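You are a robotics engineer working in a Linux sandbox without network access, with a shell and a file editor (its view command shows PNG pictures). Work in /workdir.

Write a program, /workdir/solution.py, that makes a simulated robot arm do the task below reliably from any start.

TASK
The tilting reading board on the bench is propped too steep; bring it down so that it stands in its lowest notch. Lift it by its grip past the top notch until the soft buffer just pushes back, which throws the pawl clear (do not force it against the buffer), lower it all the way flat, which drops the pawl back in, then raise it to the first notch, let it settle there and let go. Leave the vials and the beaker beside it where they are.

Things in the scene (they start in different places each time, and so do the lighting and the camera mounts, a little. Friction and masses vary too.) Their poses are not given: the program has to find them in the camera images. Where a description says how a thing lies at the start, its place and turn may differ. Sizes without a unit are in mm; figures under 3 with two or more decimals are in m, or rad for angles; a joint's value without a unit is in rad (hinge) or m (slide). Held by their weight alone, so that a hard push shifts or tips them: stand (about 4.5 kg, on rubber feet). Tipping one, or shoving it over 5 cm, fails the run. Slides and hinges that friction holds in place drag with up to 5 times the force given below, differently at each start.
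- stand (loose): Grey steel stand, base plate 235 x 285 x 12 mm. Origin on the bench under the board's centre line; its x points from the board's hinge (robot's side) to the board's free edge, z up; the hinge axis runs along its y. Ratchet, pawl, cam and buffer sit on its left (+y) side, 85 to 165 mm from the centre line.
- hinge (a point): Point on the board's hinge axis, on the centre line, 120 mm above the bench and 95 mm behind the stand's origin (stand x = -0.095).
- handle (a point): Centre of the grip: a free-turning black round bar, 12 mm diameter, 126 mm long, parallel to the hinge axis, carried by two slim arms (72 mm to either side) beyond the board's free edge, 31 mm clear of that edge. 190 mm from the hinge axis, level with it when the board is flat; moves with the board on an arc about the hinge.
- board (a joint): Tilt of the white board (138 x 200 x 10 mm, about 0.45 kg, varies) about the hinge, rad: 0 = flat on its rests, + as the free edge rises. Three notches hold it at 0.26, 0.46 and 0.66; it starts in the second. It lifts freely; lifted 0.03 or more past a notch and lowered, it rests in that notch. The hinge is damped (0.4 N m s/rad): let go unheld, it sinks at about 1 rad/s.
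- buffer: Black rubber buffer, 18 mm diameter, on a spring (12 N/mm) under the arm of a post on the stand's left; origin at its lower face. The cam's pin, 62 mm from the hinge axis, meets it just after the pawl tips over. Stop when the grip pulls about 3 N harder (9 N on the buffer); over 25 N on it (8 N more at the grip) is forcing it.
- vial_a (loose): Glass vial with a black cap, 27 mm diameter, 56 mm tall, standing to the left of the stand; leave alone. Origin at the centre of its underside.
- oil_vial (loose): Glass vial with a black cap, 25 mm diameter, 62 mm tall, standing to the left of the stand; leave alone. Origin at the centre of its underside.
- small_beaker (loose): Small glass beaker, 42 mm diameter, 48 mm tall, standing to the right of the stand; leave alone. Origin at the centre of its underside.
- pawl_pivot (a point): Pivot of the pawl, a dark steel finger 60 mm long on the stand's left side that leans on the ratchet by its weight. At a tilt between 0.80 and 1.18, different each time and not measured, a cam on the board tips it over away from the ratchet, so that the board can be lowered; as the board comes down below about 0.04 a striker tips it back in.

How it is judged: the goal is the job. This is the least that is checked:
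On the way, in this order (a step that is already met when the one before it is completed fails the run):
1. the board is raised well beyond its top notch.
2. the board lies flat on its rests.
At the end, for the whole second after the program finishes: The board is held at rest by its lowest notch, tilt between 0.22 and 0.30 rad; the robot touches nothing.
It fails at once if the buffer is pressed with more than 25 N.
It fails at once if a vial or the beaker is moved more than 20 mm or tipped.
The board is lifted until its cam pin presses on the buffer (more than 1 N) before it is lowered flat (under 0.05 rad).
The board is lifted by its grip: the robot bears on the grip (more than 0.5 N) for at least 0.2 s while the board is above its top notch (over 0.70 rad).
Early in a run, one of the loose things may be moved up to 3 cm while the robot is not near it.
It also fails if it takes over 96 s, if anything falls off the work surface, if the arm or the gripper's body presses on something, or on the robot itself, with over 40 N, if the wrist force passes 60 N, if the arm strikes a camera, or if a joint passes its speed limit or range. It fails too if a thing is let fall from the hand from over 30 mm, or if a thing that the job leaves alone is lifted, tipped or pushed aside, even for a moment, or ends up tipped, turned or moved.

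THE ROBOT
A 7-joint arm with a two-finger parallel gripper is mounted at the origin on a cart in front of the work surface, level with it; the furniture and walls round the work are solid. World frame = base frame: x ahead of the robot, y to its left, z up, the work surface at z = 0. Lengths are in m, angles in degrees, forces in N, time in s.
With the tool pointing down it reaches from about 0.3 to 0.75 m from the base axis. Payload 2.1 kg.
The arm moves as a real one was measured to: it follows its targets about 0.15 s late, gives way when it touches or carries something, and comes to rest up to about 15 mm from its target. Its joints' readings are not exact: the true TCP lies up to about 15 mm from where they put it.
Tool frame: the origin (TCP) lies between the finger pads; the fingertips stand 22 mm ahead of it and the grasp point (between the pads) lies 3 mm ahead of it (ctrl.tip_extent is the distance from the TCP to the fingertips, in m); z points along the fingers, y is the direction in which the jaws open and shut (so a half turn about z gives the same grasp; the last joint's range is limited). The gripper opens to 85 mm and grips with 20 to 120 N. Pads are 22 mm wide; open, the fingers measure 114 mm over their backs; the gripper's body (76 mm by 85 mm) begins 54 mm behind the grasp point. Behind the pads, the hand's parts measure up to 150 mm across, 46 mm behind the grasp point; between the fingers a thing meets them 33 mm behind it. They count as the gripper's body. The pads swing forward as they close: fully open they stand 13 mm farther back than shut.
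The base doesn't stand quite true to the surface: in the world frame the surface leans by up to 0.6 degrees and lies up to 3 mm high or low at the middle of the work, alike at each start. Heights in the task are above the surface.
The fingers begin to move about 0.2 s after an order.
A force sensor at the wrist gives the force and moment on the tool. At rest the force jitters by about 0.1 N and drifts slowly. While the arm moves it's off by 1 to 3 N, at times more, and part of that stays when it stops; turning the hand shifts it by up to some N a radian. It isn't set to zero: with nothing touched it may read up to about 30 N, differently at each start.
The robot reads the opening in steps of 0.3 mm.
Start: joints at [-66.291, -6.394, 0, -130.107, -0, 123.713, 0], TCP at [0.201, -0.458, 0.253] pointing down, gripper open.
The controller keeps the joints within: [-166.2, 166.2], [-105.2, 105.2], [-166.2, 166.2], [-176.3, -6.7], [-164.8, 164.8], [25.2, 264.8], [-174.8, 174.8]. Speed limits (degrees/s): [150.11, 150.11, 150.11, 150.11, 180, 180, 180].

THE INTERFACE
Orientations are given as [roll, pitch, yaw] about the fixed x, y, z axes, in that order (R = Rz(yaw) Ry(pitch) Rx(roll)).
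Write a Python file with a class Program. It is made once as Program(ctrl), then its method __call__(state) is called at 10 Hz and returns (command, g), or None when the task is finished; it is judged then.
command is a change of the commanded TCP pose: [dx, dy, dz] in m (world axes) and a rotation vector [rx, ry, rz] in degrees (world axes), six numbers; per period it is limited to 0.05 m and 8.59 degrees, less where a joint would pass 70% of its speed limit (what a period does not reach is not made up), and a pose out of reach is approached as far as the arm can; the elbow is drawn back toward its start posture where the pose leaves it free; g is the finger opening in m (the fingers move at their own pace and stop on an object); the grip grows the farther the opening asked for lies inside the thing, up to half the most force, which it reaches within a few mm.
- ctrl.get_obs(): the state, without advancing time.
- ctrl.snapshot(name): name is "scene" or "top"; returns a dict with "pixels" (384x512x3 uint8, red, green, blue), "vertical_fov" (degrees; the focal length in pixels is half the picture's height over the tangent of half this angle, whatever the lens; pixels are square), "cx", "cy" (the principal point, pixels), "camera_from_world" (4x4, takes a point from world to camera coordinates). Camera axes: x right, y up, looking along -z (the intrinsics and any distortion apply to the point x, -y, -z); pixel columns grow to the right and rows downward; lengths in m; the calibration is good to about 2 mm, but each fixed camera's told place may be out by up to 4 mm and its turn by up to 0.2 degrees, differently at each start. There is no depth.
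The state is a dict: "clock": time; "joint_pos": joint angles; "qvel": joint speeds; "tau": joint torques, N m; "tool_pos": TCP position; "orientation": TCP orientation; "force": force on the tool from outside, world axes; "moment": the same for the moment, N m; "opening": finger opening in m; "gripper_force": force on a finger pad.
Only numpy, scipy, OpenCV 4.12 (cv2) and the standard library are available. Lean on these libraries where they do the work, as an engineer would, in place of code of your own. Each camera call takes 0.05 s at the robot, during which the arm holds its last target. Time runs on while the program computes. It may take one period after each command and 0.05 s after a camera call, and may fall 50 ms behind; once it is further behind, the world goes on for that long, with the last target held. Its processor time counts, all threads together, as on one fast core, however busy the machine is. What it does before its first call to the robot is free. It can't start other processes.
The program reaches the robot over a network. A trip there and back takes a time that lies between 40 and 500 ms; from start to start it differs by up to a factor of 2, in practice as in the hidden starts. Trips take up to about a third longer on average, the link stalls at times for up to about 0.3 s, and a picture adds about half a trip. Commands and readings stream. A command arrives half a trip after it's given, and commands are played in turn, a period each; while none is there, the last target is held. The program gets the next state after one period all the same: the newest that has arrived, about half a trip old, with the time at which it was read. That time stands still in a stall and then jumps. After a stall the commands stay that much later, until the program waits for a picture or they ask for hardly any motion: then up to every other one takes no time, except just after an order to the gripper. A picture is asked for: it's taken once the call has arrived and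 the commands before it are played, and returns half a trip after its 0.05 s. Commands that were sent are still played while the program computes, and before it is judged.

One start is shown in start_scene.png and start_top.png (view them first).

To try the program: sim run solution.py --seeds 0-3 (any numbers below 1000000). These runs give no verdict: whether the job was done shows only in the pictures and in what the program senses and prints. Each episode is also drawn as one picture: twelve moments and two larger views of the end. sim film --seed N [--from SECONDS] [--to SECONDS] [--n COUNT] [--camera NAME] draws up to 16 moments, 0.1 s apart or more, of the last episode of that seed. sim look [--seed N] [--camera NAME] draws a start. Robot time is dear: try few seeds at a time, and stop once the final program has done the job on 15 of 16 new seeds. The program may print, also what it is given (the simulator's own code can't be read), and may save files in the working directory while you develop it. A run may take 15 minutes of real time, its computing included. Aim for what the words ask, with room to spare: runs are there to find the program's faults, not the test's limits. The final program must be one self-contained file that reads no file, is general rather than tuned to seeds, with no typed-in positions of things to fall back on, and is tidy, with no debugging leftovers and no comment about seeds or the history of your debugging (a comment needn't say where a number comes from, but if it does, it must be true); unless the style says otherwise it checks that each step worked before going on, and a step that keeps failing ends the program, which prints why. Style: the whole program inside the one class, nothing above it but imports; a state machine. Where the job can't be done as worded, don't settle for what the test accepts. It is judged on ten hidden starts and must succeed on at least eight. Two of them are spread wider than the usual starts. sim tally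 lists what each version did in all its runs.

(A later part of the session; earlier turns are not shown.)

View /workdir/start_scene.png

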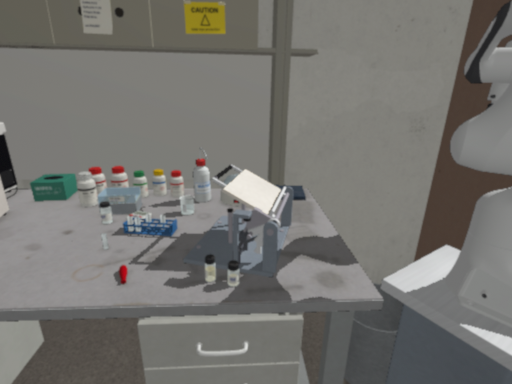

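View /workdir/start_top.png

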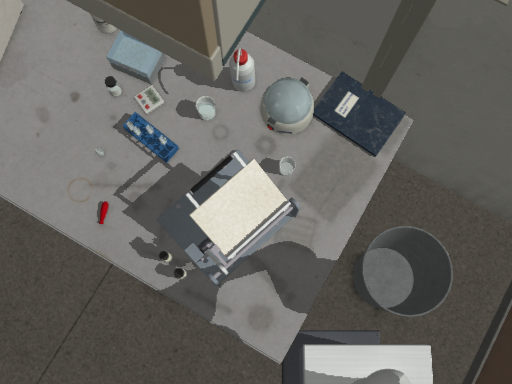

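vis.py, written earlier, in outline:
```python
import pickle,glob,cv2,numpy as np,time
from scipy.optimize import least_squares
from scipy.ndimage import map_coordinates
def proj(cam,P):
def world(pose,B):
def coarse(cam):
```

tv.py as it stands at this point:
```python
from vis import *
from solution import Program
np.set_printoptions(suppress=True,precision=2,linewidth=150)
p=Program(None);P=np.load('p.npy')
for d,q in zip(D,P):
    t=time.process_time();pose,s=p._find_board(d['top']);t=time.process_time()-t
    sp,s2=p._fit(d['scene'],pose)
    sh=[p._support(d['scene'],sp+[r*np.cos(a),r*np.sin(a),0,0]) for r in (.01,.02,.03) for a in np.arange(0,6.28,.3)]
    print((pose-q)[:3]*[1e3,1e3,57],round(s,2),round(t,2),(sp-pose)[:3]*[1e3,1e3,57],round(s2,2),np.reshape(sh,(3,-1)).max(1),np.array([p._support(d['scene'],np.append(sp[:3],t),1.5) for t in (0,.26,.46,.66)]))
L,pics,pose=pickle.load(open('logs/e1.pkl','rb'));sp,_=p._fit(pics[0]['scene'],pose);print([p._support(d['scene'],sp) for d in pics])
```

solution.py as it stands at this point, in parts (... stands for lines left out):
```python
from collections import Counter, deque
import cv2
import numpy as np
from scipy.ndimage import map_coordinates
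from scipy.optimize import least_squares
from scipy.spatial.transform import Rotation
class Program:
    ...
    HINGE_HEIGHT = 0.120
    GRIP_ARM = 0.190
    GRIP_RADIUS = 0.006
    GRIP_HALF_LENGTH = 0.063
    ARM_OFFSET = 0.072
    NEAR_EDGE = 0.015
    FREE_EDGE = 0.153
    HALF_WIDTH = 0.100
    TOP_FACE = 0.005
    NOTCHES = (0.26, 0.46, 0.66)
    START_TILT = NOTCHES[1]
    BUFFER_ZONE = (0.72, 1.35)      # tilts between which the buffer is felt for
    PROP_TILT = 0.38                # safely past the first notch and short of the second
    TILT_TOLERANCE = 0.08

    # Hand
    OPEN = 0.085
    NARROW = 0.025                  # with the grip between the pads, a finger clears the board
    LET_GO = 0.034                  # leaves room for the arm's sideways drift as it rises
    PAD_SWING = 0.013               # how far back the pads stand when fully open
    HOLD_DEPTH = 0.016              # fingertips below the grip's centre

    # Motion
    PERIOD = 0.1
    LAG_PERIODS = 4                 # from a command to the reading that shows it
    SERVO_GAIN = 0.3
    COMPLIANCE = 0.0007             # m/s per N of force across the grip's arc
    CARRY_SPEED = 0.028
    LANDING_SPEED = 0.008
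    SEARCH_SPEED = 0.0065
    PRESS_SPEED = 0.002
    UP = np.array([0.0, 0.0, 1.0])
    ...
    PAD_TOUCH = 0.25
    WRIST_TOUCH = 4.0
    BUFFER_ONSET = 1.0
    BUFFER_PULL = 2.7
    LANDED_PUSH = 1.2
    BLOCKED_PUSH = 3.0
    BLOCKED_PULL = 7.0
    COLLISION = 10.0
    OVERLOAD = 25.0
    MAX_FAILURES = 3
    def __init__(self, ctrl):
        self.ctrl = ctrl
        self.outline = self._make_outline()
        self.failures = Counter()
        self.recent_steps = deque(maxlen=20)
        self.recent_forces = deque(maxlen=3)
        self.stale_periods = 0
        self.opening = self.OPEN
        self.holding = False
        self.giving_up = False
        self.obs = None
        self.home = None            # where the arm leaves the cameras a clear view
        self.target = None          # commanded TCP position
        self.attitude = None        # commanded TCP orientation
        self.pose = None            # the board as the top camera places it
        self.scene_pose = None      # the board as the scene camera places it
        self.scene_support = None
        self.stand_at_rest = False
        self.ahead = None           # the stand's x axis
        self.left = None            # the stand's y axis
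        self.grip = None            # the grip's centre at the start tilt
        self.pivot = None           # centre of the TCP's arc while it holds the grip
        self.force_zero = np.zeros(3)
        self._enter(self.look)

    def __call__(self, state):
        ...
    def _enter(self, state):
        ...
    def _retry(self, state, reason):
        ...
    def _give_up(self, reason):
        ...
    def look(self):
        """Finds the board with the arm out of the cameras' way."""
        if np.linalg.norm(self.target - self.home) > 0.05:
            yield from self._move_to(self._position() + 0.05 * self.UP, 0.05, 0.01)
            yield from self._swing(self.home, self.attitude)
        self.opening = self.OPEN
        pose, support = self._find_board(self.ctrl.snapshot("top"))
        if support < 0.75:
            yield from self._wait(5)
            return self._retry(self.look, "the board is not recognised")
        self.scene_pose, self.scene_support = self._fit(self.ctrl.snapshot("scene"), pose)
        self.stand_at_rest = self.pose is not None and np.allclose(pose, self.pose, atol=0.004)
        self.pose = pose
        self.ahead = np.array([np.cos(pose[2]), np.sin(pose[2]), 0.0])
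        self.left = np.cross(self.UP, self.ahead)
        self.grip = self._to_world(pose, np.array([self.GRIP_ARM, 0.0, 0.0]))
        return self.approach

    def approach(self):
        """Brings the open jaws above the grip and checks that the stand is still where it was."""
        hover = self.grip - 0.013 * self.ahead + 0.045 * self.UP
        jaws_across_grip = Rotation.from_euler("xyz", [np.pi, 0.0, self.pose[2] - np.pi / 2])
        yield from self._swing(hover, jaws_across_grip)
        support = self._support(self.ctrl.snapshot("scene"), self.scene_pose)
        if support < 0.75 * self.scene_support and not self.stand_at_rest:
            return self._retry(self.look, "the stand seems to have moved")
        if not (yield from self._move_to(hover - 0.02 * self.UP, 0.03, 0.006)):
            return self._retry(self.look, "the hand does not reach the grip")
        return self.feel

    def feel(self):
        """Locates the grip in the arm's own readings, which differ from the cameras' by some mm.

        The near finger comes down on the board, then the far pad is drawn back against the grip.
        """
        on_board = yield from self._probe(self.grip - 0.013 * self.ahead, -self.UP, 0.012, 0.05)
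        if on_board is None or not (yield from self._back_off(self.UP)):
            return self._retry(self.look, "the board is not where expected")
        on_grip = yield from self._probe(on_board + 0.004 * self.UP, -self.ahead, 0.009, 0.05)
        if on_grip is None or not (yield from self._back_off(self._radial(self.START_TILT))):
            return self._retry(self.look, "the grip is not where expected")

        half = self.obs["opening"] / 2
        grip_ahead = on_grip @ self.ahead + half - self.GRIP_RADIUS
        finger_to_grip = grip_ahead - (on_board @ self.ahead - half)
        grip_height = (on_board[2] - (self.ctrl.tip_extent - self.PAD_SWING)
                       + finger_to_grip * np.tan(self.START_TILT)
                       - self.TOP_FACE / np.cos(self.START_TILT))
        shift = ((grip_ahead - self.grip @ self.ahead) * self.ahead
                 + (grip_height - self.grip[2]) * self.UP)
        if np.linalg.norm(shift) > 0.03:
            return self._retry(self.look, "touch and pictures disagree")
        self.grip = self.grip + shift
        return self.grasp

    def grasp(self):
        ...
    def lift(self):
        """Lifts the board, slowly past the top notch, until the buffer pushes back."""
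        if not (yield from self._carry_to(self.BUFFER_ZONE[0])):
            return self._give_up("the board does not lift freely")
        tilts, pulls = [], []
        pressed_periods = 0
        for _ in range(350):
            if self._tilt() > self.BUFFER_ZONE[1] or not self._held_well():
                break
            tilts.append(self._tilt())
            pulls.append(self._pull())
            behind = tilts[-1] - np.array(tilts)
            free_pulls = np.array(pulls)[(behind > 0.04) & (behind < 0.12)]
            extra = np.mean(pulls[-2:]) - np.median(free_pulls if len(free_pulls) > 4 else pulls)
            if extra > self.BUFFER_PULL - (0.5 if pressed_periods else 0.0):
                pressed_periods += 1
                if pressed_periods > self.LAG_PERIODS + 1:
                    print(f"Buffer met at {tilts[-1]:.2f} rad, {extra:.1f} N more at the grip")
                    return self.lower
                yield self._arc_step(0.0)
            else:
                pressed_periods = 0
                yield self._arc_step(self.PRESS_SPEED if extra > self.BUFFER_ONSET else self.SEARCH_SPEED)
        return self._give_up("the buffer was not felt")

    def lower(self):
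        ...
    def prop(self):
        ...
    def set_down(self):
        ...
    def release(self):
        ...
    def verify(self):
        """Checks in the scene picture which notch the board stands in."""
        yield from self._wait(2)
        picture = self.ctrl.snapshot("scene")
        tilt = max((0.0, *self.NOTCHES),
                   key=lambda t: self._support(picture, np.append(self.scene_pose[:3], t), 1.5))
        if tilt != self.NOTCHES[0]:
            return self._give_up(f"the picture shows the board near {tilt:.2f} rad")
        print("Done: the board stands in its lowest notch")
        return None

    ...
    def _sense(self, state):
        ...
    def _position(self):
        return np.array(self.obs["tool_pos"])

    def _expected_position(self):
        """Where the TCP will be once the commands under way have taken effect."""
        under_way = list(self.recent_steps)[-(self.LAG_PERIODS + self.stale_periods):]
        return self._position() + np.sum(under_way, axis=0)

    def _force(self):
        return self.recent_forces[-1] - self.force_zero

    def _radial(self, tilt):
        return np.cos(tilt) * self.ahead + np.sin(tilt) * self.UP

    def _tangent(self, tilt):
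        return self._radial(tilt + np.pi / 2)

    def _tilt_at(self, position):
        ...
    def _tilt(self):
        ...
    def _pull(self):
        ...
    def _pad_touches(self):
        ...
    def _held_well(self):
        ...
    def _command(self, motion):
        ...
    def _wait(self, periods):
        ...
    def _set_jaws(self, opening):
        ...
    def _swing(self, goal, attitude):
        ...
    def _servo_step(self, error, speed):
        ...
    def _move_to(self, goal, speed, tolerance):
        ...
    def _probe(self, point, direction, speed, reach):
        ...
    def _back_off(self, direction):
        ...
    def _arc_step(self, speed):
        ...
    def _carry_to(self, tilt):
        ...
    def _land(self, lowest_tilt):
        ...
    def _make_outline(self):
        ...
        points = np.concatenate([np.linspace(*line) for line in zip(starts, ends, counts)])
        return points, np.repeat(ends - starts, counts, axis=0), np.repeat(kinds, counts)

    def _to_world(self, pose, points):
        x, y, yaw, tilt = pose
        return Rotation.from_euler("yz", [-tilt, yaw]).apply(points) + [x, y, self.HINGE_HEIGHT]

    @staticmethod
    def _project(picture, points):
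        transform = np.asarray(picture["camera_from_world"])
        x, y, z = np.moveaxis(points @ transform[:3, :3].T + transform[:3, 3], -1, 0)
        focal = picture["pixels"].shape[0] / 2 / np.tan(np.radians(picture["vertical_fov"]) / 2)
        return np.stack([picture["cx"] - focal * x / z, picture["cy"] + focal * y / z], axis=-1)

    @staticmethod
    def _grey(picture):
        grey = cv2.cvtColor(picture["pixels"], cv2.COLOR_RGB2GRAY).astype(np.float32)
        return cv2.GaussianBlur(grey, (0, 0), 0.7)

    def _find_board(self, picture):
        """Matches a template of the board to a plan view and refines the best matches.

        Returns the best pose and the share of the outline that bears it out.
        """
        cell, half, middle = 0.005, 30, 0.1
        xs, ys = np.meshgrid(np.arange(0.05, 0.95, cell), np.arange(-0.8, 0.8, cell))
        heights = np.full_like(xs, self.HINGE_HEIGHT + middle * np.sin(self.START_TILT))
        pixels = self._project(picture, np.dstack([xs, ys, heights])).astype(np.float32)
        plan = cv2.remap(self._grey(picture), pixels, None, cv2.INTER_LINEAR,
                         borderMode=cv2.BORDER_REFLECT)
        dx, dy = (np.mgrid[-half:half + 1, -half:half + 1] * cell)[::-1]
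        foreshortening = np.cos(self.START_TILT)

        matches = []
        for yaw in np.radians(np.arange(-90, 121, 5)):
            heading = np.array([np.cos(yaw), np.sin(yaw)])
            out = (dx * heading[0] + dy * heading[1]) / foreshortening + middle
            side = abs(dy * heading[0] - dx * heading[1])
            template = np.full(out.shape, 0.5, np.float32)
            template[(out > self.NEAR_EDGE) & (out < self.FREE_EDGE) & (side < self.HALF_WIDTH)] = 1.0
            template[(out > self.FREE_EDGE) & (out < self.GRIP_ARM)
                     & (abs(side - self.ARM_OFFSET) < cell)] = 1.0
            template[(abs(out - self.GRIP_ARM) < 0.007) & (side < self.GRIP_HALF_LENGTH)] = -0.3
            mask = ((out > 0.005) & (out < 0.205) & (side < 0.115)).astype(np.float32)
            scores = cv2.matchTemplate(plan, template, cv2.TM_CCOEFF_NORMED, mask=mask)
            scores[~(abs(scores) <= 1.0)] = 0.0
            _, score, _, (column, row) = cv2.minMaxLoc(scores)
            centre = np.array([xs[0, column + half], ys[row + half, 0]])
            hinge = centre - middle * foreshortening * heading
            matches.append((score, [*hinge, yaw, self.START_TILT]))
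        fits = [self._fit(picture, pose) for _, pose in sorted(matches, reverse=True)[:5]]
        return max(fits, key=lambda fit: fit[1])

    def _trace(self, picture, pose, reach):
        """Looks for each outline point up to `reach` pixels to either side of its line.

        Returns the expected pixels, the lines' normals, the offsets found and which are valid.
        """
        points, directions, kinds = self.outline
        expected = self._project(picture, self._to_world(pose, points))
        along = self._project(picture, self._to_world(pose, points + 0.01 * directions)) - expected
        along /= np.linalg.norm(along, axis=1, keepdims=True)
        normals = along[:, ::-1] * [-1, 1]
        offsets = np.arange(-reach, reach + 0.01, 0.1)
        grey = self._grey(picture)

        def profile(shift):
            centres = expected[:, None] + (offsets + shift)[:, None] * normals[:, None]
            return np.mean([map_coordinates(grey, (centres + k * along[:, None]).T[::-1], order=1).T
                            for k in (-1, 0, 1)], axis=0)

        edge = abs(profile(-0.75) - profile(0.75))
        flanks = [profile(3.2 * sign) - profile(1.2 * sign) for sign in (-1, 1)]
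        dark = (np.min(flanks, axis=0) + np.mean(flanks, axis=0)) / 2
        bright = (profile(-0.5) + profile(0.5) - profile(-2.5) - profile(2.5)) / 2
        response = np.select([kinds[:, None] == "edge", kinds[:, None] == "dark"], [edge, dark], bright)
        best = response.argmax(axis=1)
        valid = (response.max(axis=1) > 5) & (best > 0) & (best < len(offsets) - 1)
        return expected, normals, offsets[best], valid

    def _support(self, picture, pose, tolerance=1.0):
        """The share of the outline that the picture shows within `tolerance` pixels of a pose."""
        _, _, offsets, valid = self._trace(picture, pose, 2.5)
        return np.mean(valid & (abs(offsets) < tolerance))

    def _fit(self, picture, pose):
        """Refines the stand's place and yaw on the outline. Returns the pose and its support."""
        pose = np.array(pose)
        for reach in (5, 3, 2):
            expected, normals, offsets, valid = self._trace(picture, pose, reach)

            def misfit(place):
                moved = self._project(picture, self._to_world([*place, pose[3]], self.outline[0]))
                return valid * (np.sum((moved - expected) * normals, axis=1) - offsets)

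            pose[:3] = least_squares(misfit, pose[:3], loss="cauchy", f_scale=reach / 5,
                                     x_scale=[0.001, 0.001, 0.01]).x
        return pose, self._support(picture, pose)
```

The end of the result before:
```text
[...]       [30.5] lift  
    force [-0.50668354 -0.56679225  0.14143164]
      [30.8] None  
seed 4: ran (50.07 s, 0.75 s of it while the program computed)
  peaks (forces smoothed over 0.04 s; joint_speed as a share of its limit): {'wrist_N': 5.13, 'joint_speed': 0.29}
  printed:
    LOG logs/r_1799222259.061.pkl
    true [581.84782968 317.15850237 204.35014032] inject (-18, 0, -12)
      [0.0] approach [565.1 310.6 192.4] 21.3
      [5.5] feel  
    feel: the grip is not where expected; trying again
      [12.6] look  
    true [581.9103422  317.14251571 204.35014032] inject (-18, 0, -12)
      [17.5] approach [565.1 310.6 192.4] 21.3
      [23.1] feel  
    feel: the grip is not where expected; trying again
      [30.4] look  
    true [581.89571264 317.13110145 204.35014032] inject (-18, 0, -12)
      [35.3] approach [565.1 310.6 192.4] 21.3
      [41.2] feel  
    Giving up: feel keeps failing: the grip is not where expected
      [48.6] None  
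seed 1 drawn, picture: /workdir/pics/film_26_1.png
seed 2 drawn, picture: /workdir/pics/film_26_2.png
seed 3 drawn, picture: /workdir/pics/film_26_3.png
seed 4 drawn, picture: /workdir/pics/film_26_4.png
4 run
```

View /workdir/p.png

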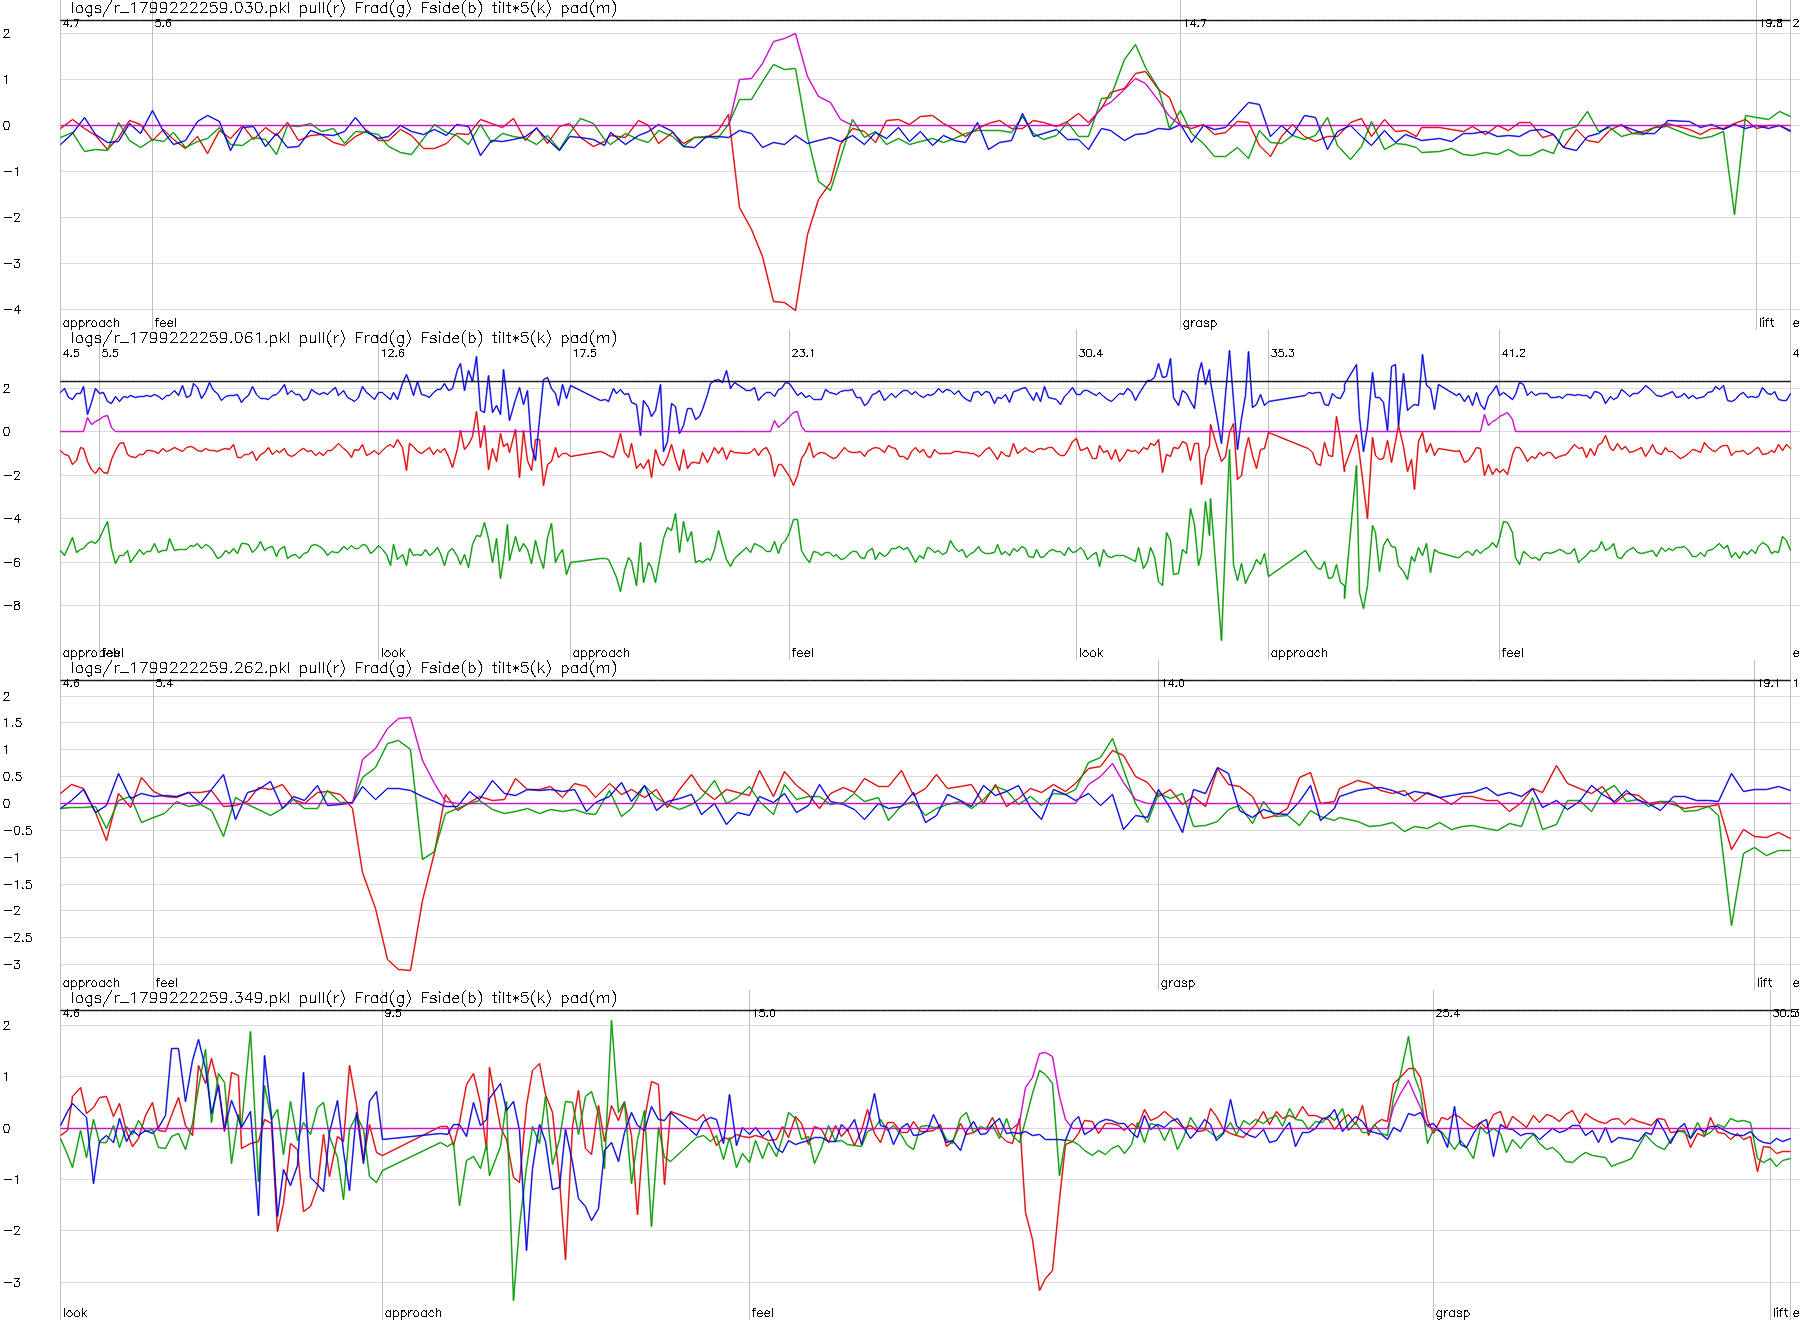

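```bash
cd /workdir; cat > a5.py <<'E'
import sys,pickle,glob,numpy as np,cv2
from solution import Program
np.set_printoptions(suppress=True,precision=2,linewidth=170)
p=Program(None);ims=[]
for fn in sorted(glob.glob('logs/r_*'))[-int(sys.argv[1]):]:
    L,pics=pickle.load(open(fn,'rb'));sp=L[1]['sp']
    s0=p._support(pics[1][3],sp);pic=pics[2][3]
    sh=[p._support(pic,sp+[r*np.cos(a),r*np.sin(a),0,0]) for r in (.01,.02,.03) for a in np.arange(0,6.28,.3)]
    f,fs=p._fit(pic,sp)
    print(fn,round(s0,2),round(p._support(pic,sp),2),np.reshape(sh,(3,-1)).max(1),(f-sp)[:3]*[1e3,1e3,57],round(fs,2), np.array([p._support(pics[-1][3],np.append(sp[:3],t),1.5) for t in (0,.22,.26,.30,.46,.66)]) if pics[-1][1]=='verify' else '')
    for pc,t in ((pic,.46),(pics[-1][3],.26 if pics[-1][1]=='verify' else .46)):
        q=np.append(sp[:3],t);e,n,o,v=p._trace(pc,q,2.5);c=e.mean(0).round().astype(int)-[50,42];k=3
        im=cv2.resize(pc['pixels'][c[1]:c[1]+100,c[0]:c[0]+110,::-1],None,fx=k,fy=k,interpolation=cv2.INTER_CUBIC)
        for a,b in zip(e,v&(abs(o)<1)): cv2.circle(im,tuple(((a-c+.5)*k).astype(int)),1,(0,255,0) if b else (0,0,255),-1)
        ims.append(im)
while len(ims)%6: ims.append(0*ims[0])
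cv2.imwrite('z.png',np.vstack([np.hstack(ims[i:i+6]) for i in range(0,len(ims),6)]))
E
python3 a5.py 9
```

View /workdir/z.png

```text
logs/r_1799221505.862.pkl 0.98 0.95 [0.79 0.48 0.43] [-0.37 -0.75  0.34] 0.95 [0.11 0.55 0.89 0.41 0.23 0.09]
logs/r_1799221802.115.pkl 0.86 0.73 [0.73 0.52 0.5 ] [-0.12 -0.13 -0.91] 0.75 [0.29 0.45 0.77 0.61 0.29 0.12]
logs/r_1799221802.158.pkl 0.84 0.7 [0.62 0.45 0.48] [ 1.24 -1.7   0.59] 0.62 [0.25 0.61 0.91 0.62 0.2  0.11]
logs/r_1799221802.178.pkl 0.96 0.88 [0.66 0.5  0.46] [ 0.24  0.08 -0.23] 0.89 [0.32 0.54 0.93 0.39 0.3  0.11]
logs/r_1799221802.191.pkl 0.93 0.73 [0.73 0.55 0.46] [ 4.4  -5.31  1.24] 0.77 [0.3  0.5  0.7  0.43 0.3  0.12]
logs/r_1799222259.030.pkl 0.86 0.8 [0.71 0.55 0.48] [ 0.71 -0.24  0.15] 0.79 
logs/r_1799222259.061.pkl 0.96 0.86 [0.68 0.5  0.46] [ 0.5  -0.21  0.01] 0.86 
logs/r_1799222259.262.pkl 0.84 0.68 [0.62 0.48 0.52] [ 1.46 -1.87  0.7 ] 0.61 
logs/r_1799222259.349.pkl 0.93 0.59 [0.77 0.54 0.48] [ 6.5  -8.01  2.38] 0.71
```

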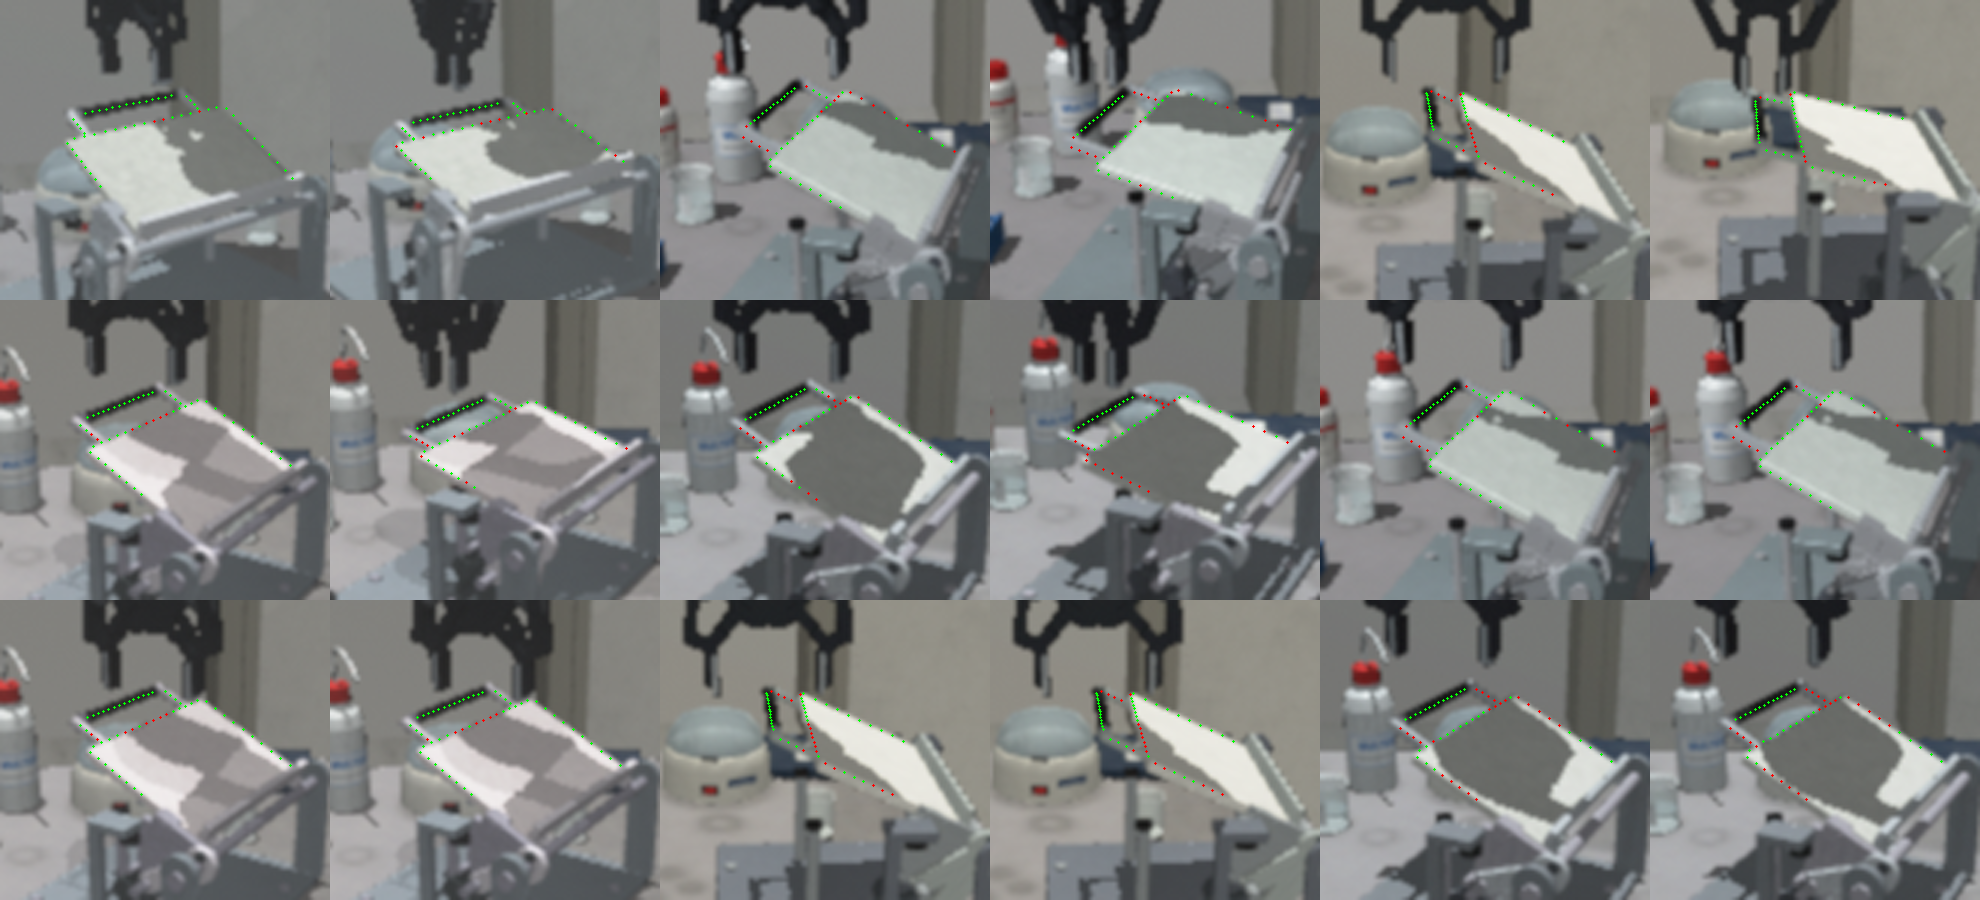

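```bash
cd /workdir; python3 - <<'E'
s=open('solution.py').read()
def rep(a,b):
    global s
    assert s.count(a)==1,a
    s=s.replace(a,b)
rep("self.scene_pose, self.scene_support = self._fit(","self.scene_pose, _ = self._fit(")
rep("        self.scene_support = None\n","")
rep("""        support = self._support(self.ctrl.snapshot("scene"), self.scene_pose)
        if support < 0.75 * self.scene_support and not self.stand_at_rest:
""","""        seen = self._seen(self.ctrl.snapshot("scene"), self.scene_pose)
        # The arm's shadow may hide the board's edges, but not the black grip.
        in_place = seen[self.outline_kinds == "dark"].mean() > 0.8 and seen.mean() > 0.5
        if not in_place and not self.stand_at_rest:
""")
rep("self._support(picture, np.append(self.scene_pose[:3], t), 1.5))","self._seen(picture, [*self.scene_pose[:3], t], 1.5).mean())")
rep('''    def _support(self, picture, pose, tolerance=1.0):
        """The share of the outline that the picture shows within `tolerance` pixels of a pose."""
        _, _, offsets, valid = self._trace(picture, pose, 2.5)
        return np.mean(valid & (abs(offsets) < tolerance))
''','''    def _seen(self, picture, pose, tolerance=1.0):
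        """Which outline points the picture shows within `tolerance` pixels of where a pose puts them."""
        _, _, offsets, valid = self._trace(picture, pose, 2.5)
        return valid & (abs(offsets) < tolerance)
''')
rep('''Returns the pose and its support."""''','''Returns the pose and the share seen."""''')
rep("return pose, self._support(picture, pose)","return pose, self._seen(picture, pose).mean()")
rep("self.outline = self._make_outline()","self.outline, self.outline_directions, self.outline_kinds = self._make_outline()")
rep("self.outline[0]","self.outline")
rep("""        points, directions, kinds = self.outline
        expected = self._project(picture, self._to_world(pose, points))
        along = self._project(picture, self._to_world(pose, points + 0.01 * directions)) - expected
""","""        expected = self._project(picture, self._to_world(pose, self.outline))
        farther = self._to_world(pose, self.outline + 0.01 * self.outline_directions)
        along = self._project(picture, farther) - expected
""")
rep("""        response = np.select([kinds[:, None] == "edge", kinds[:, None] == "dark"], [edge, dark], bright)
""","""        kinds = self.outline_kinds[:, None]
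        response = np.select([kinds == "edge", kinds == "dark"], [edge, dark], bright)
""")
rep("""        pose, support = self._find_board(self.ctrl.snapshot("top"))
        if support < 0.75:""","""        pose, share_seen = self._find_board(self.ctrl.snapshot("top"))
        if share_seen < 0.75:""")
rep("""        hover = self.grip - 0.013 * self.ahead + 0.045 * self.UP
""","""        hover = self._feeling_point() + 0.045 * self.UP
""")
rep("self._probe(self.grip - 0.013 * self.ahead, -self.UP, 0.012, 0.05)","self._probe(self._feeling_point(), -self.UP, 0.012, 0.05)")
rep("-self.ahead, 0.009, 0.05)","-self.ahead, 0.010, 0.055)")
rep("""    def _radial(self, tilt):""","""    def _feeling_point(self):
        \"\"\"A TCP position with the near finger over the board and the far one beyond the grip.\"\"\"
        return self.grip - self.FEEL_OFFSETS[self.failures["feel"]] * self.ahead

    def _radial(self, tilt):""")
rep("""    HOLD_DEPTH = 0.016              # fingertips below the grip's centre
""","""    HOLD_DEPTH = 0.016              # fingertips below the grip's centre
    FEEL_OFFSETS = (0.01, 0, 0.02)  # TCP short of the grip when feeling for it, one per attempt
""")
rep("if np.linalg.norm(shift) > 0.03:","if np.linalg.norm(shift) > 0.035:")
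rep("""        self.stand_at_rest = False
""","""        self.stand_at_rest = False  # the last two looks agreed
""")
rep("""            free_pulls = np.array""","""            # The pull a little way back along the arc is the board's weight plus the sensor's offset.
            free_pulls = np.array""")
open('solution.py','w').write(s)
E
cat > a6.py <<'E'
import sys,pickle,glob,numpy as np,cv2
from solution import Program
np.set_printoptions(suppress=True,precision=2,linewidth=170)
p=Program(None)
def ok(pic,q):
    s=p._seen(pic,q);return s[p.outline_kinds=='dark'].mean()>.8 and s.mean()>.5
for fn in sorted(glob.glob('logs/r_*')):
    L,pics=pickle.load(open(fn,'rb'));sp=L[1]['sp'];pic=pics[2][3];y=sp[2];miss=[]
    for u in np.arange(-.03,.031,.003):
        for v in np.arange(-.03,.031,.005):
            if np.hypot(u,v)<.0305 and ok(pic,sp+[u*np.cos(y)-v*np.sin(y),u*np.sin(y)+v*np.cos(y),0,0]): miss.append((u,v))
    print(ok(pic,sp),'largest unnoticed shift across/along',np.abs(miss).max(0)*1e3)
E
python3 a6.py; awk 'length>110' solution.py; sed -n 1,275p solution.py
```

```text
True largest unnoticed shift across/along [ 9. 20.]
True largest unnoticed shift across/along [ 3. 30.]
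True largest unnoticed shift across/along [ 3. 15.]
True largest unnoticed shift across/along [ 6. 20.]
True largest unnoticed shift across/along [ 6. 20.]
True largest unnoticed shift across/along [ 3. 25.]
True largest unnoticed shift across/along [ 6. 20.]
True largest unnoticed shift across/along [ 3. 15.]
True largest unnoticed shift across/along [ 6. 20.]
from collections import Counter, deque

import cv2
import numpy as np
from scipy.ndimage import map_coordinates
from scipy.optimize import least_squares
from scipy.spatial.transform import Rotation


class Program:
    """Brings the tilting reading board down to its lowest notch.

    A state machine. Each state is a generator method that yields one motion per control period,
    checks its result and returns the next state (None when the program is over):

        look > approach > feel > grasp > lift > lower > prop > release > verify

    The hand points down throughout; the grip turns freely in it as the board tilts.
    A pose is (hinge x, hinge y, yaw, tilt). Board coordinates are (out from the hinge, to the
    left, above the board's mid-plane). Units are m, rad, N and s.
    """

    # Stand and board
    HINGE_HEIGHT = 0.120
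    GRIP_ARM = 0.190
    GRIP_RADIUS = 0.006
    GRIP_HALF_LENGTH = 0.063
    ARM_OFFSET = 0.072
    NEAR_EDGE = 0.015
    FREE_EDGE = 0.153
    HALF_WIDTH = 0.100
    TOP_FACE = 0.005
    NOTCHES = (0.26, 0.46, 0.66)
    START_TILT = NOTCHES[1]
    BUFFER_ZONE = (0.72, 1.35)      # tilts between which the buffer is felt for
    PROP_TILT = 0.38                # safely past the first notch and short of the second
    TILT_TOLERANCE = 0.08

    # Hand
    OPEN = 0.085
    NARROW = 0.025                  # with the grip between the pads, a finger clears the board
    LET_GO = 0.034                  # leaves room for the arm's sideways drift as it rises
    PAD_SWING = 0.013               # how far back the pads stand when fully open
    HOLD_DEPTH = 0.016              # fingertips below the grip's centre
    FEEL_OFFSETS = (0.01, 0, 0.02)  # TCP short of the grip when feeling for it, one per attempt

    # Motion
    PERIOD = 0.1
    LAG_PERIODS = 4                 # from a command to the reading that shows it
    SERVO_GAIN = 0.3
    COMPLIANCE = 0.0007             # m/s per N of force across the grip's arc
    CARRY_SPEED = 0.028
    LANDING_SPEED = 0.008
    SEARCH_SPEED = 0.0065
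    PRESS_SPEED = 0.002
    UP = np.array([0.0, 0.0, 1.0])

    # Forces
    PAD_TOUCH = 0.25
    WRIST_TOUCH = 4.0
    BUFFER_ONSET = 1.0
    BUFFER_PULL = 2.7
    LANDED_PUSH = 1.2
    BLOCKED_PUSH = 3.0
    BLOCKED_PULL = 7.0
    COLLISION = 10.0
    OVERLOAD = 25.0

    MAX_FAILURES = 3

    def __init__(self, ctrl):
        self.ctrl = ctrl
        self.outline, self.outline_directions, self.outline_kinds = self._make_outline()
        self.failures = Counter()
        self.recent_steps = deque(maxlen=20)
        self.recent_forces = deque(maxlen=3)
        self.stale_periods = 0
        self.opening = self.OPEN
        self.holding = False
        self.giving_up = False
        self.obs = None
        self.home = None            # where the arm leaves the cameras a clear view
        self.target = None          # commanded TCP position
        self.attitude = None        # commanded TCP orientation
        self.pose = None            # the board as the top camera places it
        self.scene_pose = None      # the board as the scene camera places it
        self.stand_at_rest = False  # the last two looks agreed
        self.ahead = None           # the stand's x axis
        self.left = None            # the stand's y axis
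        self.grip = None            # the grip's centre at the start tilt
        self.pivot = None           # centre of the TCP's arc while it holds the grip
        self.force_zero = np.zeros(3)
        self._enter(self.look)

    def __call__(self, state):
        self._sense(state)
        while self.state is not None:
            try:
                return self._command(next(self.activity)), self.opening
            except StopIteration as finished:
                self._enter(finished.value)
        return None

    def _enter(self, state):
        self.state = state
        self.activity = state() if state else None

    def _retry(self, state, reason):
        """Counts a failure of the current state and returns the state to go on with."""
        name = self.state.__name__
        self.failures[name] += 1
        if self.failures[name] >= self.MAX_FAILURES:
            return self._give_up(f"{name} keeps failing: {reason}")
        print(f"{name}: {reason}; trying again")
        return state

    def _give_up(self, reason):
        print(f"Giving up: {reason}")
        self.giving_up = True
        return self.set_down if self.holding else None

    # ------------------------------------------------------------------ states

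    def look(self):
        """Finds the board with the arm out of the cameras' way."""
        if np.linalg.norm(self.target - self.home) > 0.05:
            yield from self._move_to(self._position() + 0.05 * self.UP, 0.05, 0.01)
            yield from self._swing(self.home, self.attitude)
        self.opening = self.OPEN
        pose, share_seen = self._find_board(self.ctrl.snapshot("top"))
        if share_seen < 0.75:
            yield from self._wait(5)
            return self._retry(self.look, "the board is not recognised")
        self.scene_pose, _ = self._fit(self.ctrl.snapshot("scene"), pose)
        self.stand_at_rest = self.pose is not None and np.allclose(pose, self.pose, atol=0.004)
        self.pose = pose
        self.ahead = np.array([np.cos(pose[2]), np.sin(pose[2]), 0.0])
        self.left = np.cross(self.UP, self.ahead)
        self.grip = self._to_world(pose, np.array([self.GRIP_ARM, 0.0, 0.0]))
        return self.approach

    def approach(self):
        """Brings the open jaws above the grip and checks that the stand is still where it was."""
        hover = self._feeling_point() + 0.045 * self.UP
        jaws_across_grip = Rotation.from_euler("xyz", [np.pi, 0.0, self.pose[2] - np.pi / 2])
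        yield from self._swing(hover, jaws_across_grip)
        seen = self._seen(self.ctrl.snapshot("scene"), self.scene_pose)
        # The arm's shadow may hide the board's edges, but not the black grip.
        in_place = seen[self.outline_kinds == "dark"].mean() > 0.8 and seen.mean() > 0.5
        if not in_place and not self.stand_at_rest:
            return self._retry(self.look, "the stand seems to have moved")
        if not (yield from self._move_to(hover - 0.02 * self.UP, 0.03, 0.006)):
            return self._retry(self.look, "the hand does not reach the grip")
        return self.feel

    def feel(self):
        """Locates the grip in the arm's own readings, which differ from the cameras' by some mm.

        The near finger comes down on the board, then the far pad is drawn back against the grip.
        """
        on_board = yield from self._probe(self._feeling_point(), -self.UP, 0.012, 0.05)
        if on_board is None or not (yield from self._back_off(self.UP)):
            return self._retry(self.look, "the board is not where expected")
        on_grip = yield from self._probe(on_board + 0.004 * self.UP, -self.ahead, 0.010, 0.055)
        if on_grip is None or not (yield from self._back_off(self._radial(self.START_TILT))):
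            return self._retry(self.look, "the grip is not where expected")

        half = self.obs["opening"] / 2
        grip_ahead = on_grip @ self.ahead + half - self.GRIP_RADIUS
        finger_to_grip = grip_ahead - (on_board @ self.ahead - half)
        grip_height = (on_board[2] - (self.ctrl.tip_extent - self.PAD_SWING)
                       + finger_to_grip * np.tan(self.START_TILT)
                       - self.TOP_FACE / np.cos(self.START_TILT))
        shift = ((grip_ahead - self.grip @ self.ahead) * self.ahead
                 + (grip_height - self.grip[2]) * self.UP)
        if np.linalg.norm(shift) > 0.035:
            return self._retry(self.look, "touch and pictures disagree")
        self.grip = self.grip + shift
        return self.grasp

    def grasp(self):
        """Narrows the jaws above the board's edge, slides them down round the grip, shuts them."""
        tips_at_grip = self.grip + self.ctrl.tip_extent * self.UP + 0.001 * self.ahead
        placed = yield from self._move_to(tips_at_grip - 0.004 * self.UP, 0.03, 0.003)
        if placed:
            self.force_zero = np.mean(self.recent_forces, axis=0)
            yield from self._set_jaws(self.NARROW)
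            placed = yield from self._move_to(tips_at_grip - self.HOLD_DEPTH * self.UP, 0.015, 0.003)
        if not placed:
            return self._retry(self.look, "the fingers do not get round the grip")
        yield from self._wait(self.LAG_PERIODS)
        if not self._pad_touches():
            self.force_zero = np.mean(self.recent_forces, axis=0)
        yield from self._set_jaws(0.0)
        if not 1 < self.obs["opening"] / self.GRIP_RADIUS < 3 or self.obs["gripper_force"] < 10:
            yield from self._set_jaws(self.NARROW)
            return self._retry(self.look, "the jaws did not shut on the grip")
        self.holding = True
        self.pivot = self._position() - self.GRIP_ARM * self._radial(self.START_TILT)
        return self.lift

    def lift(self):
        """Lifts the board, slowly past the top notch, until the buffer pushes back."""
        if not (yield from self._carry_to(self.BUFFER_ZONE[0])):
            return self._give_up("the board does not lift freely")
        tilts, pulls = [], []
        pressed_periods = 0
        for _ in range(350):
            if self._tilt() > self.BUFFER_ZONE[1] or not self._held_well():
                break
            tilts.append(self._tilt())
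            pulls.append(self._pull())
            behind = tilts[-1] - np.array(tilts)
            # The pull a little way back along the arc is the board's weight plus the sensor's offset.
            free_pulls = np.array(pulls)[(behind > 0.04) & (behind < 0.12)]
            extra = np.mean(pulls[-2:]) - np.median(free_pulls if len(free_pulls) > 4 else pulls)
            if extra > self.BUFFER_PULL - (0.5 if pressed_periods else 0.0):
                pressed_periods += 1
                if pressed_periods > self.LAG_PERIODS + 1:
                    print(f"Buffer met at {tilts[-1]:.2f} rad, {extra:.1f} N more at the grip")
                    return self.lower
                yield self._arc_step(0.0)
            else:
                pressed_periods = 0
                yield self._arc_step(self.PRESS_SPEED if extra > self.BUFFER_ONSET else self.SEARCH_SPEED)
        return self._give_up("the buffer was not felt")

    def lower(self):
        """Lowers the board onto its rests; a notch stops it if the pawl was not thrown clear."""
        yield from self._carry_to(0.05)
        landed = yield from self._land(-0.12)
        if landed and abs(self._tilt()) < self.TILT_TOLERANCE:
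            print(f"Flat on the rests at {self._tilt():.2f} rad")
            self.pivot = self._position() - self.GRIP_ARM * self._radial(0.0)
            return self.prop
        if landed and self._tilt() > self.NOTCHES[0] - self.TILT_TOLERANCE:
            return self._retry(self.lift, "the pawl still holds the board")
        return self._retry(self.lower, f"the board is not on its rests at {self._tilt():.2f} rad")

    def prop(self):
        """Raises the board past the first notch and lets it settle there."""
        if not (yield from self._carry_to(self.PROP_TILT)):
            return self._retry(self.lower, "the board does not rise freely")
        landed = yield from self._land(self.NOTCHES[0] - self.TILT_TOLERANCE)
        if not landed:
            return self._retry(self.lower, "the pawl does not catch the board")
        if self._tilt() > self.NOTCHES[0] + self.TILT_TOLERANCE:
            return self._retry(self.lift, "the board rests above the first notch")
        print(f"Settled at {self._tilt():.2f} rad")
        return self.release

    def set_down(self):
        """After a failure, lowers the board onto whatever carries it, so that it is not dropped."""
        yield from self._land(-0.12)
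        return self.release

    def release(self):
        """Lets go and lifts the hand clear."""
        self.holding = False
        yield from self._set_jaws(self.LET_GO)
        above = self._position() + 0.06 * self.UP
        yield from self._move_to(above - 0.04 * self.UP, 0.015, 0.006)
        clear = yield from self._move_to(above, 0.05, 0.015)
        if not clear or self._pad_touches():
            return self._retry(self.release, "the hand is not clear")
        return None if self.giving_up else self.verify

    def verify(self):
        """Checks in the scene picture which notch the board stands in."""
        yield from self._wait(2)
        picture = self.ctrl.snapshot("scene")
        tilt = max((0.0, *self.NOTCHES),
                   key=lambda t: self._seen(picture, [*self.scene_pose[:3], t], 1.5).mean())
        if tilt != self.NOTCHES[0]:
            return self._give_up(f"the picture shows the board near {tilt:.2f} rad")
```

```bash
cd /workdir; python3 - <<'E'
s=open('solution.py').read()
def rep(a,b):
    global s
    assert s.count(a)==1,a
    s=s.replace(a,b)
rep("        self.left = None            # the stand's y axis\n","")
rep("        self.left = np.cross(self.UP, self.ahead)\n","")
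rep("""            self.force_zero = np.mean(self.recent_forces, axis=0)
            yield from self._set_jaws(self.NARROW)""","""            self._zero_force()
            yield from self._set_jaws(self.NARROW)""")
rep("""        if not self._pad_touches():
            self.force_zero = np.mean(self.recent_forces, axis=0)
""","""        self._zero_force()
""")
rep("""    def _force(self):""","""    def _zero_force(self):
        \"\"\"Takes the wrist sensor's reading as its zero, provided the fingers touch nothing.\"\"\"
        if not self._pad_touches():
            self.force_zero = np.mean(self.recent_forces, axis=0)

    def _force(self):""")
open('solution.py','w').write(s)
E
cat > tv2.py <<'E'
from vis import *
from solution import Program
from scipy.spatial.transform import Rotation as Ro
np.set_printoptions(suppress=True,precision=2,linewidth=150)
p=Program(None);P=np.load('p.npy');rng=np.random.default_rng(0)
for d,q in zip(D,P):
    out=[]
    for k in range(3):
        c=dict(d['top']);im=c['pixels'].astype(float)
        im=im*[.5,1.35,1][k]+rng.normal(0,4,im.shape)
        if k==2:
            m=cv2.GaussianBlur(rng.normal(0,1,im.shape[:2]),(0,0),20)>0;im[m]*=.55
        c['pixels']=im.clip(0,255).astype(np.uint8)
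        a=rng.uniform(-.5,.5);T=np.eye(4);T[:3,:3]=Ro.from_euler('z',a).as_matrix();h=np.array([*q[:2],0]);sh=np.r_[rng.uniform(-.08,.08,2),0];T[:3,3]=h+sh-T[:3,:3]@h
        c['camera_from_world']=c['camera_from_world']@np.linalg.inv(T)
        pose,s=p._find_board(c);e=(pose-q)[:3]-[*sh[:2],a];out+=[np.hypot(*e[:2])*1e3,e[2]*57,s]
    wrong=max(p._fit(d['top'],q+[rng.uniform(-.2,.2),rng.uniform(-.2,.2),rng.uniform(.5,5.8),0])[1] for i in range(30))
    print(np.array(out),'wrong',round(wrong,2))
E
python3 tv2.py
```

```text
[  0.03  -0.02   1.     0.03  -0.04   1.   450.18  54.99   0.46] wrong 0.36
[ 0.06 -0.05  1.    0.38 -0.09  1.    0.06 -0.03  1.  ] wrong 0.43
[  0.03  -0.04   1.     0.11  -0.03   1.   242.55 -55.41   0.39] wrong 0.36
[  0.12  -0.07   1.     0.3   -0.13   1.   536.11 -19.82   0.16] wrong 0.36
[  0.16  -0.04   1.     0.32  -0.13   1.   849.68  61.13   0.  ] wrong 0.32
[  0.1    0.04   1.     0.17  -0.     1.   685.8   28.29   0.27] wrong 0.46
[ 0.07  0.02  1.    0.05 -0.01  1.    0.05  0.01  1.  ] wrong 0.27
[   0.02    0.03    1.      0.03    0.02    1.     40.7  -116.65    0.39] wrong 0.57
[0.04 0.01 0.98 0.11 0.04 0.98 0.07 0.02 0.96] wrong 0.32
[ 0.03  0.01  1.    0.12  0.05  1.    0.16 -0.07  0.98] wrong 0.38
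[  0.06   0.     1.     0.23  -0.01   1.   387.9  -65.26   0.23] wrong 0.46
[  0.17   0.08   1.     0.05   0.02   1.   736.66  64.56   0.2 ] wrong 0.36
[ 0.22  0.09  1.    0.03 -0.01  1.    0.52  0.15  0.95] wrong 0.46
[  0.02   0.01   1.     0.15  -0.03   1.   603.25  43.3    0.23] wrong 0.25
[ 0.08 -0.03  1.    0.24 -0.03  1.    0.04 -0.02  0.98] wrong 0.23
[  0.05   0.04   1.     0.11   0.04   1.   229.18   4.74   0.36] wrong 0.34
```

```bash
cd /workdir; python3 - <<'E'
s=open('solution.py').read()
def rep(a,b):
    global s
    assert s.count(a)==1,a
    s=s.replace(a,b)
rep("""        plan = cv2.remap(self._grey(picture), pixels, None, cv2.INTER_LINEAR,
                         borderMode=cv2.BORDER_REFLECT)
""","""        plan = self._contrast(cv2.remap(self._grey(picture), pixels, None, cv2.INTER_LINEAR,
                                        borderMode=cv2.BORDER_REPLICATE))
""")
rep("""    def _find_board(self, picture):""","""    @staticmethod
    def _contrast(image):
        \"\"\"Brightness relative to the surroundings, which a shadow changes only along its rim.\"\"\"
        level = np.log(image + 10)
        return cv2.GaussianBlur(level, (0, 0), 0.7) - cv2.GaussianBlur(level, (0, 0), 3)

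    def _find_board(self, picture):""")
a=s.index("            template = np.full");b=s.index("            _, score, _")
s=s[:a]+"""            board = (out > self.NEAR_EDGE) & (out < self.FREE_EDGE) & (side < self.HALF_WIDTH)
            arms = (out > self.FREE_EDGE) & (out < self.GRIP_ARM) & (abs(side - self.ARM_OFFSET) < cell)
            grip = (abs(out - self.GRIP_ARM) < self.GRIP_RADIUS) & (side < self.GRIP_HALF_LENGTH)
            template = np.select([grip, board | arms], [25, 200], 120).astype(np.float32)
            scores = cv2.matchTemplate(plan, self._contrast(template), cv2.TM_CCORR)
"""+s[b:]
rep("[:5]]","[:8]]")
rep("share_seen < 0.75","share_seen < 0.7")
open('solution.py','w').write(s)
E
python3 tv2.py; sed -i 's/sh=\[.*/sh=np.zeros(3)/; s/,np.array(\[p._support.*/)/; /^L,pics/d' tv.py; python3 tv.py
```

```text
[ 0.03 -0.02  1.    0.03 -0.04  1.    0.08  0.05  0.96] wrong 0.36
[ 0.06 -0.05  1.    0.4  -0.09  1.    0.06 -0.03  1.  ] wrong 0.43
[ 0.02 -0.03  1.    0.1  -0.02  1.    0.21 -0.09  0.96] wrong 0.36
[ 0.13 -0.05  1.    0.29 -0.12  1.    0.13  0.04  0.98] wrong 0.36
[ 0.12 -0.03  1.    0.32 -0.13  1.    0.47 -0.14  0.95] wrong 0.32
[ 0.1   0.04  1.    0.17 -0.    1.    0.03 -0.01  1.  ] wrong 0.46
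[ 0.07  0.02  1.    0.05 -0.01  1.    0.04  0.01  1.  ] wrong 0.27
[0.02 0.03 1.   0.05 0.03 1.   0.05 0.04 0.98] wrong 0.57
[0.04 0.01 0.98 0.11 0.04 0.98 0.09 0.02 0.96] wrong 0.32
[ 0.03  0.01  1.    0.12  0.05  1.    0.16 -0.07  0.98] wrong 0.38
[0.06 0.   1.   0.22 0.01 1.   0.18 0.09 1.  ] wrong 0.46
[0.11 0.04 1.   0.05 0.02 1.   0.1  0.03 0.98] wrong 0.36
[ 0.22  0.09  1.    0.03 -0.01  1.    0.52  0.15  0.95] wrong 0.46
[ 0.02  0.01  1.    0.17 -0.03  1.    0.06  0.    0.98] wrong 0.25
[ 0.04 -0.01  1.    0.27 -0.05  1.    0.03 -0.01  0.98] wrong 0.23
[ 0.09  0.07  1.    0.11  0.04  1.    0.09 -0.    1.  ] wrong 0.34
[-0.01 -0.02  0.  ] 1.0 1.25 [-11.87  -0.05   0.  ] 0.98 [0. 0. 0.]
[ 0.04 -0.02  0.01] 1.0 1.2 [ 2.38 -1.45  0.33] 0.84 [0. 0. 0.]
[ 0.01 -0.03  0.01] 1.0 1.21 [ 2.3   3.16 -1.04] 0.93 [0. 0. 0.]
[-0.   -0.05  0.02] 1.0 1.45 [ 7.94  0.56 -1.18] 1.0 [0. 0. 0.]
[0.02 0.01 0.  ] 1.0 1.26 [ 5.67  0.27 -0.63] 0.96 [0. 0. 0.]
[ 0.   -0.01  0.  ] 1.0 1.36 [-20.51  11.48  -0.7 ] 0.86 [0. 0. 0.]
[ 0.   -0.03  0.  ] 1.0 1.38 [ 6.23  0.36 -1.55] 0.93 [0. 0. 0.]
[-0.02 -0.01  0.  ] 1.0 1.33 [-11.07   3.65  -0.37] 0.98 [0. 0. 0.]
[ 0.04 -0.05  0.01] 0.98 1.12 [-8.19 -0.62 -0.11] 0.91 [0. 0. 0.]
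[ 0.01 -0.03  0.  ] 1.0 1.3 [ 9.45 -1.47 -1.29] 0.98 [0. 0. 0.]
[ 0.01  0.01 -0.01] 1.0 1.22 [ 1.94 -3.38 -0.22] 0.98 [0. 0. 0.]
[-0.    0.04 -0.01] 1.0 1.35 [-5.84 11.31 -1.38] 0.93 [0. 0. 0.]
[ 0.01 -0.03 -0.03] 1.0 1.4 [ 0.04 -3.96 -0.62] 1.0 [0. 0. 0.]
[0.01 0.   0.01] 1.0 1.27 [ 0.05 -3.62 -0.38] 0.88 [0. 0. 0.]
[-0.01  0.01 -0.01] 1.0 1.37 [ 2.41 -3.21 -0.07] 0.84 [0. 0. 0.]
[-0.   -0.02  0.  ] 1.0 1.25 [-7.97 -2.32 -0.21] 0.93 [0. 0. 0.]
```

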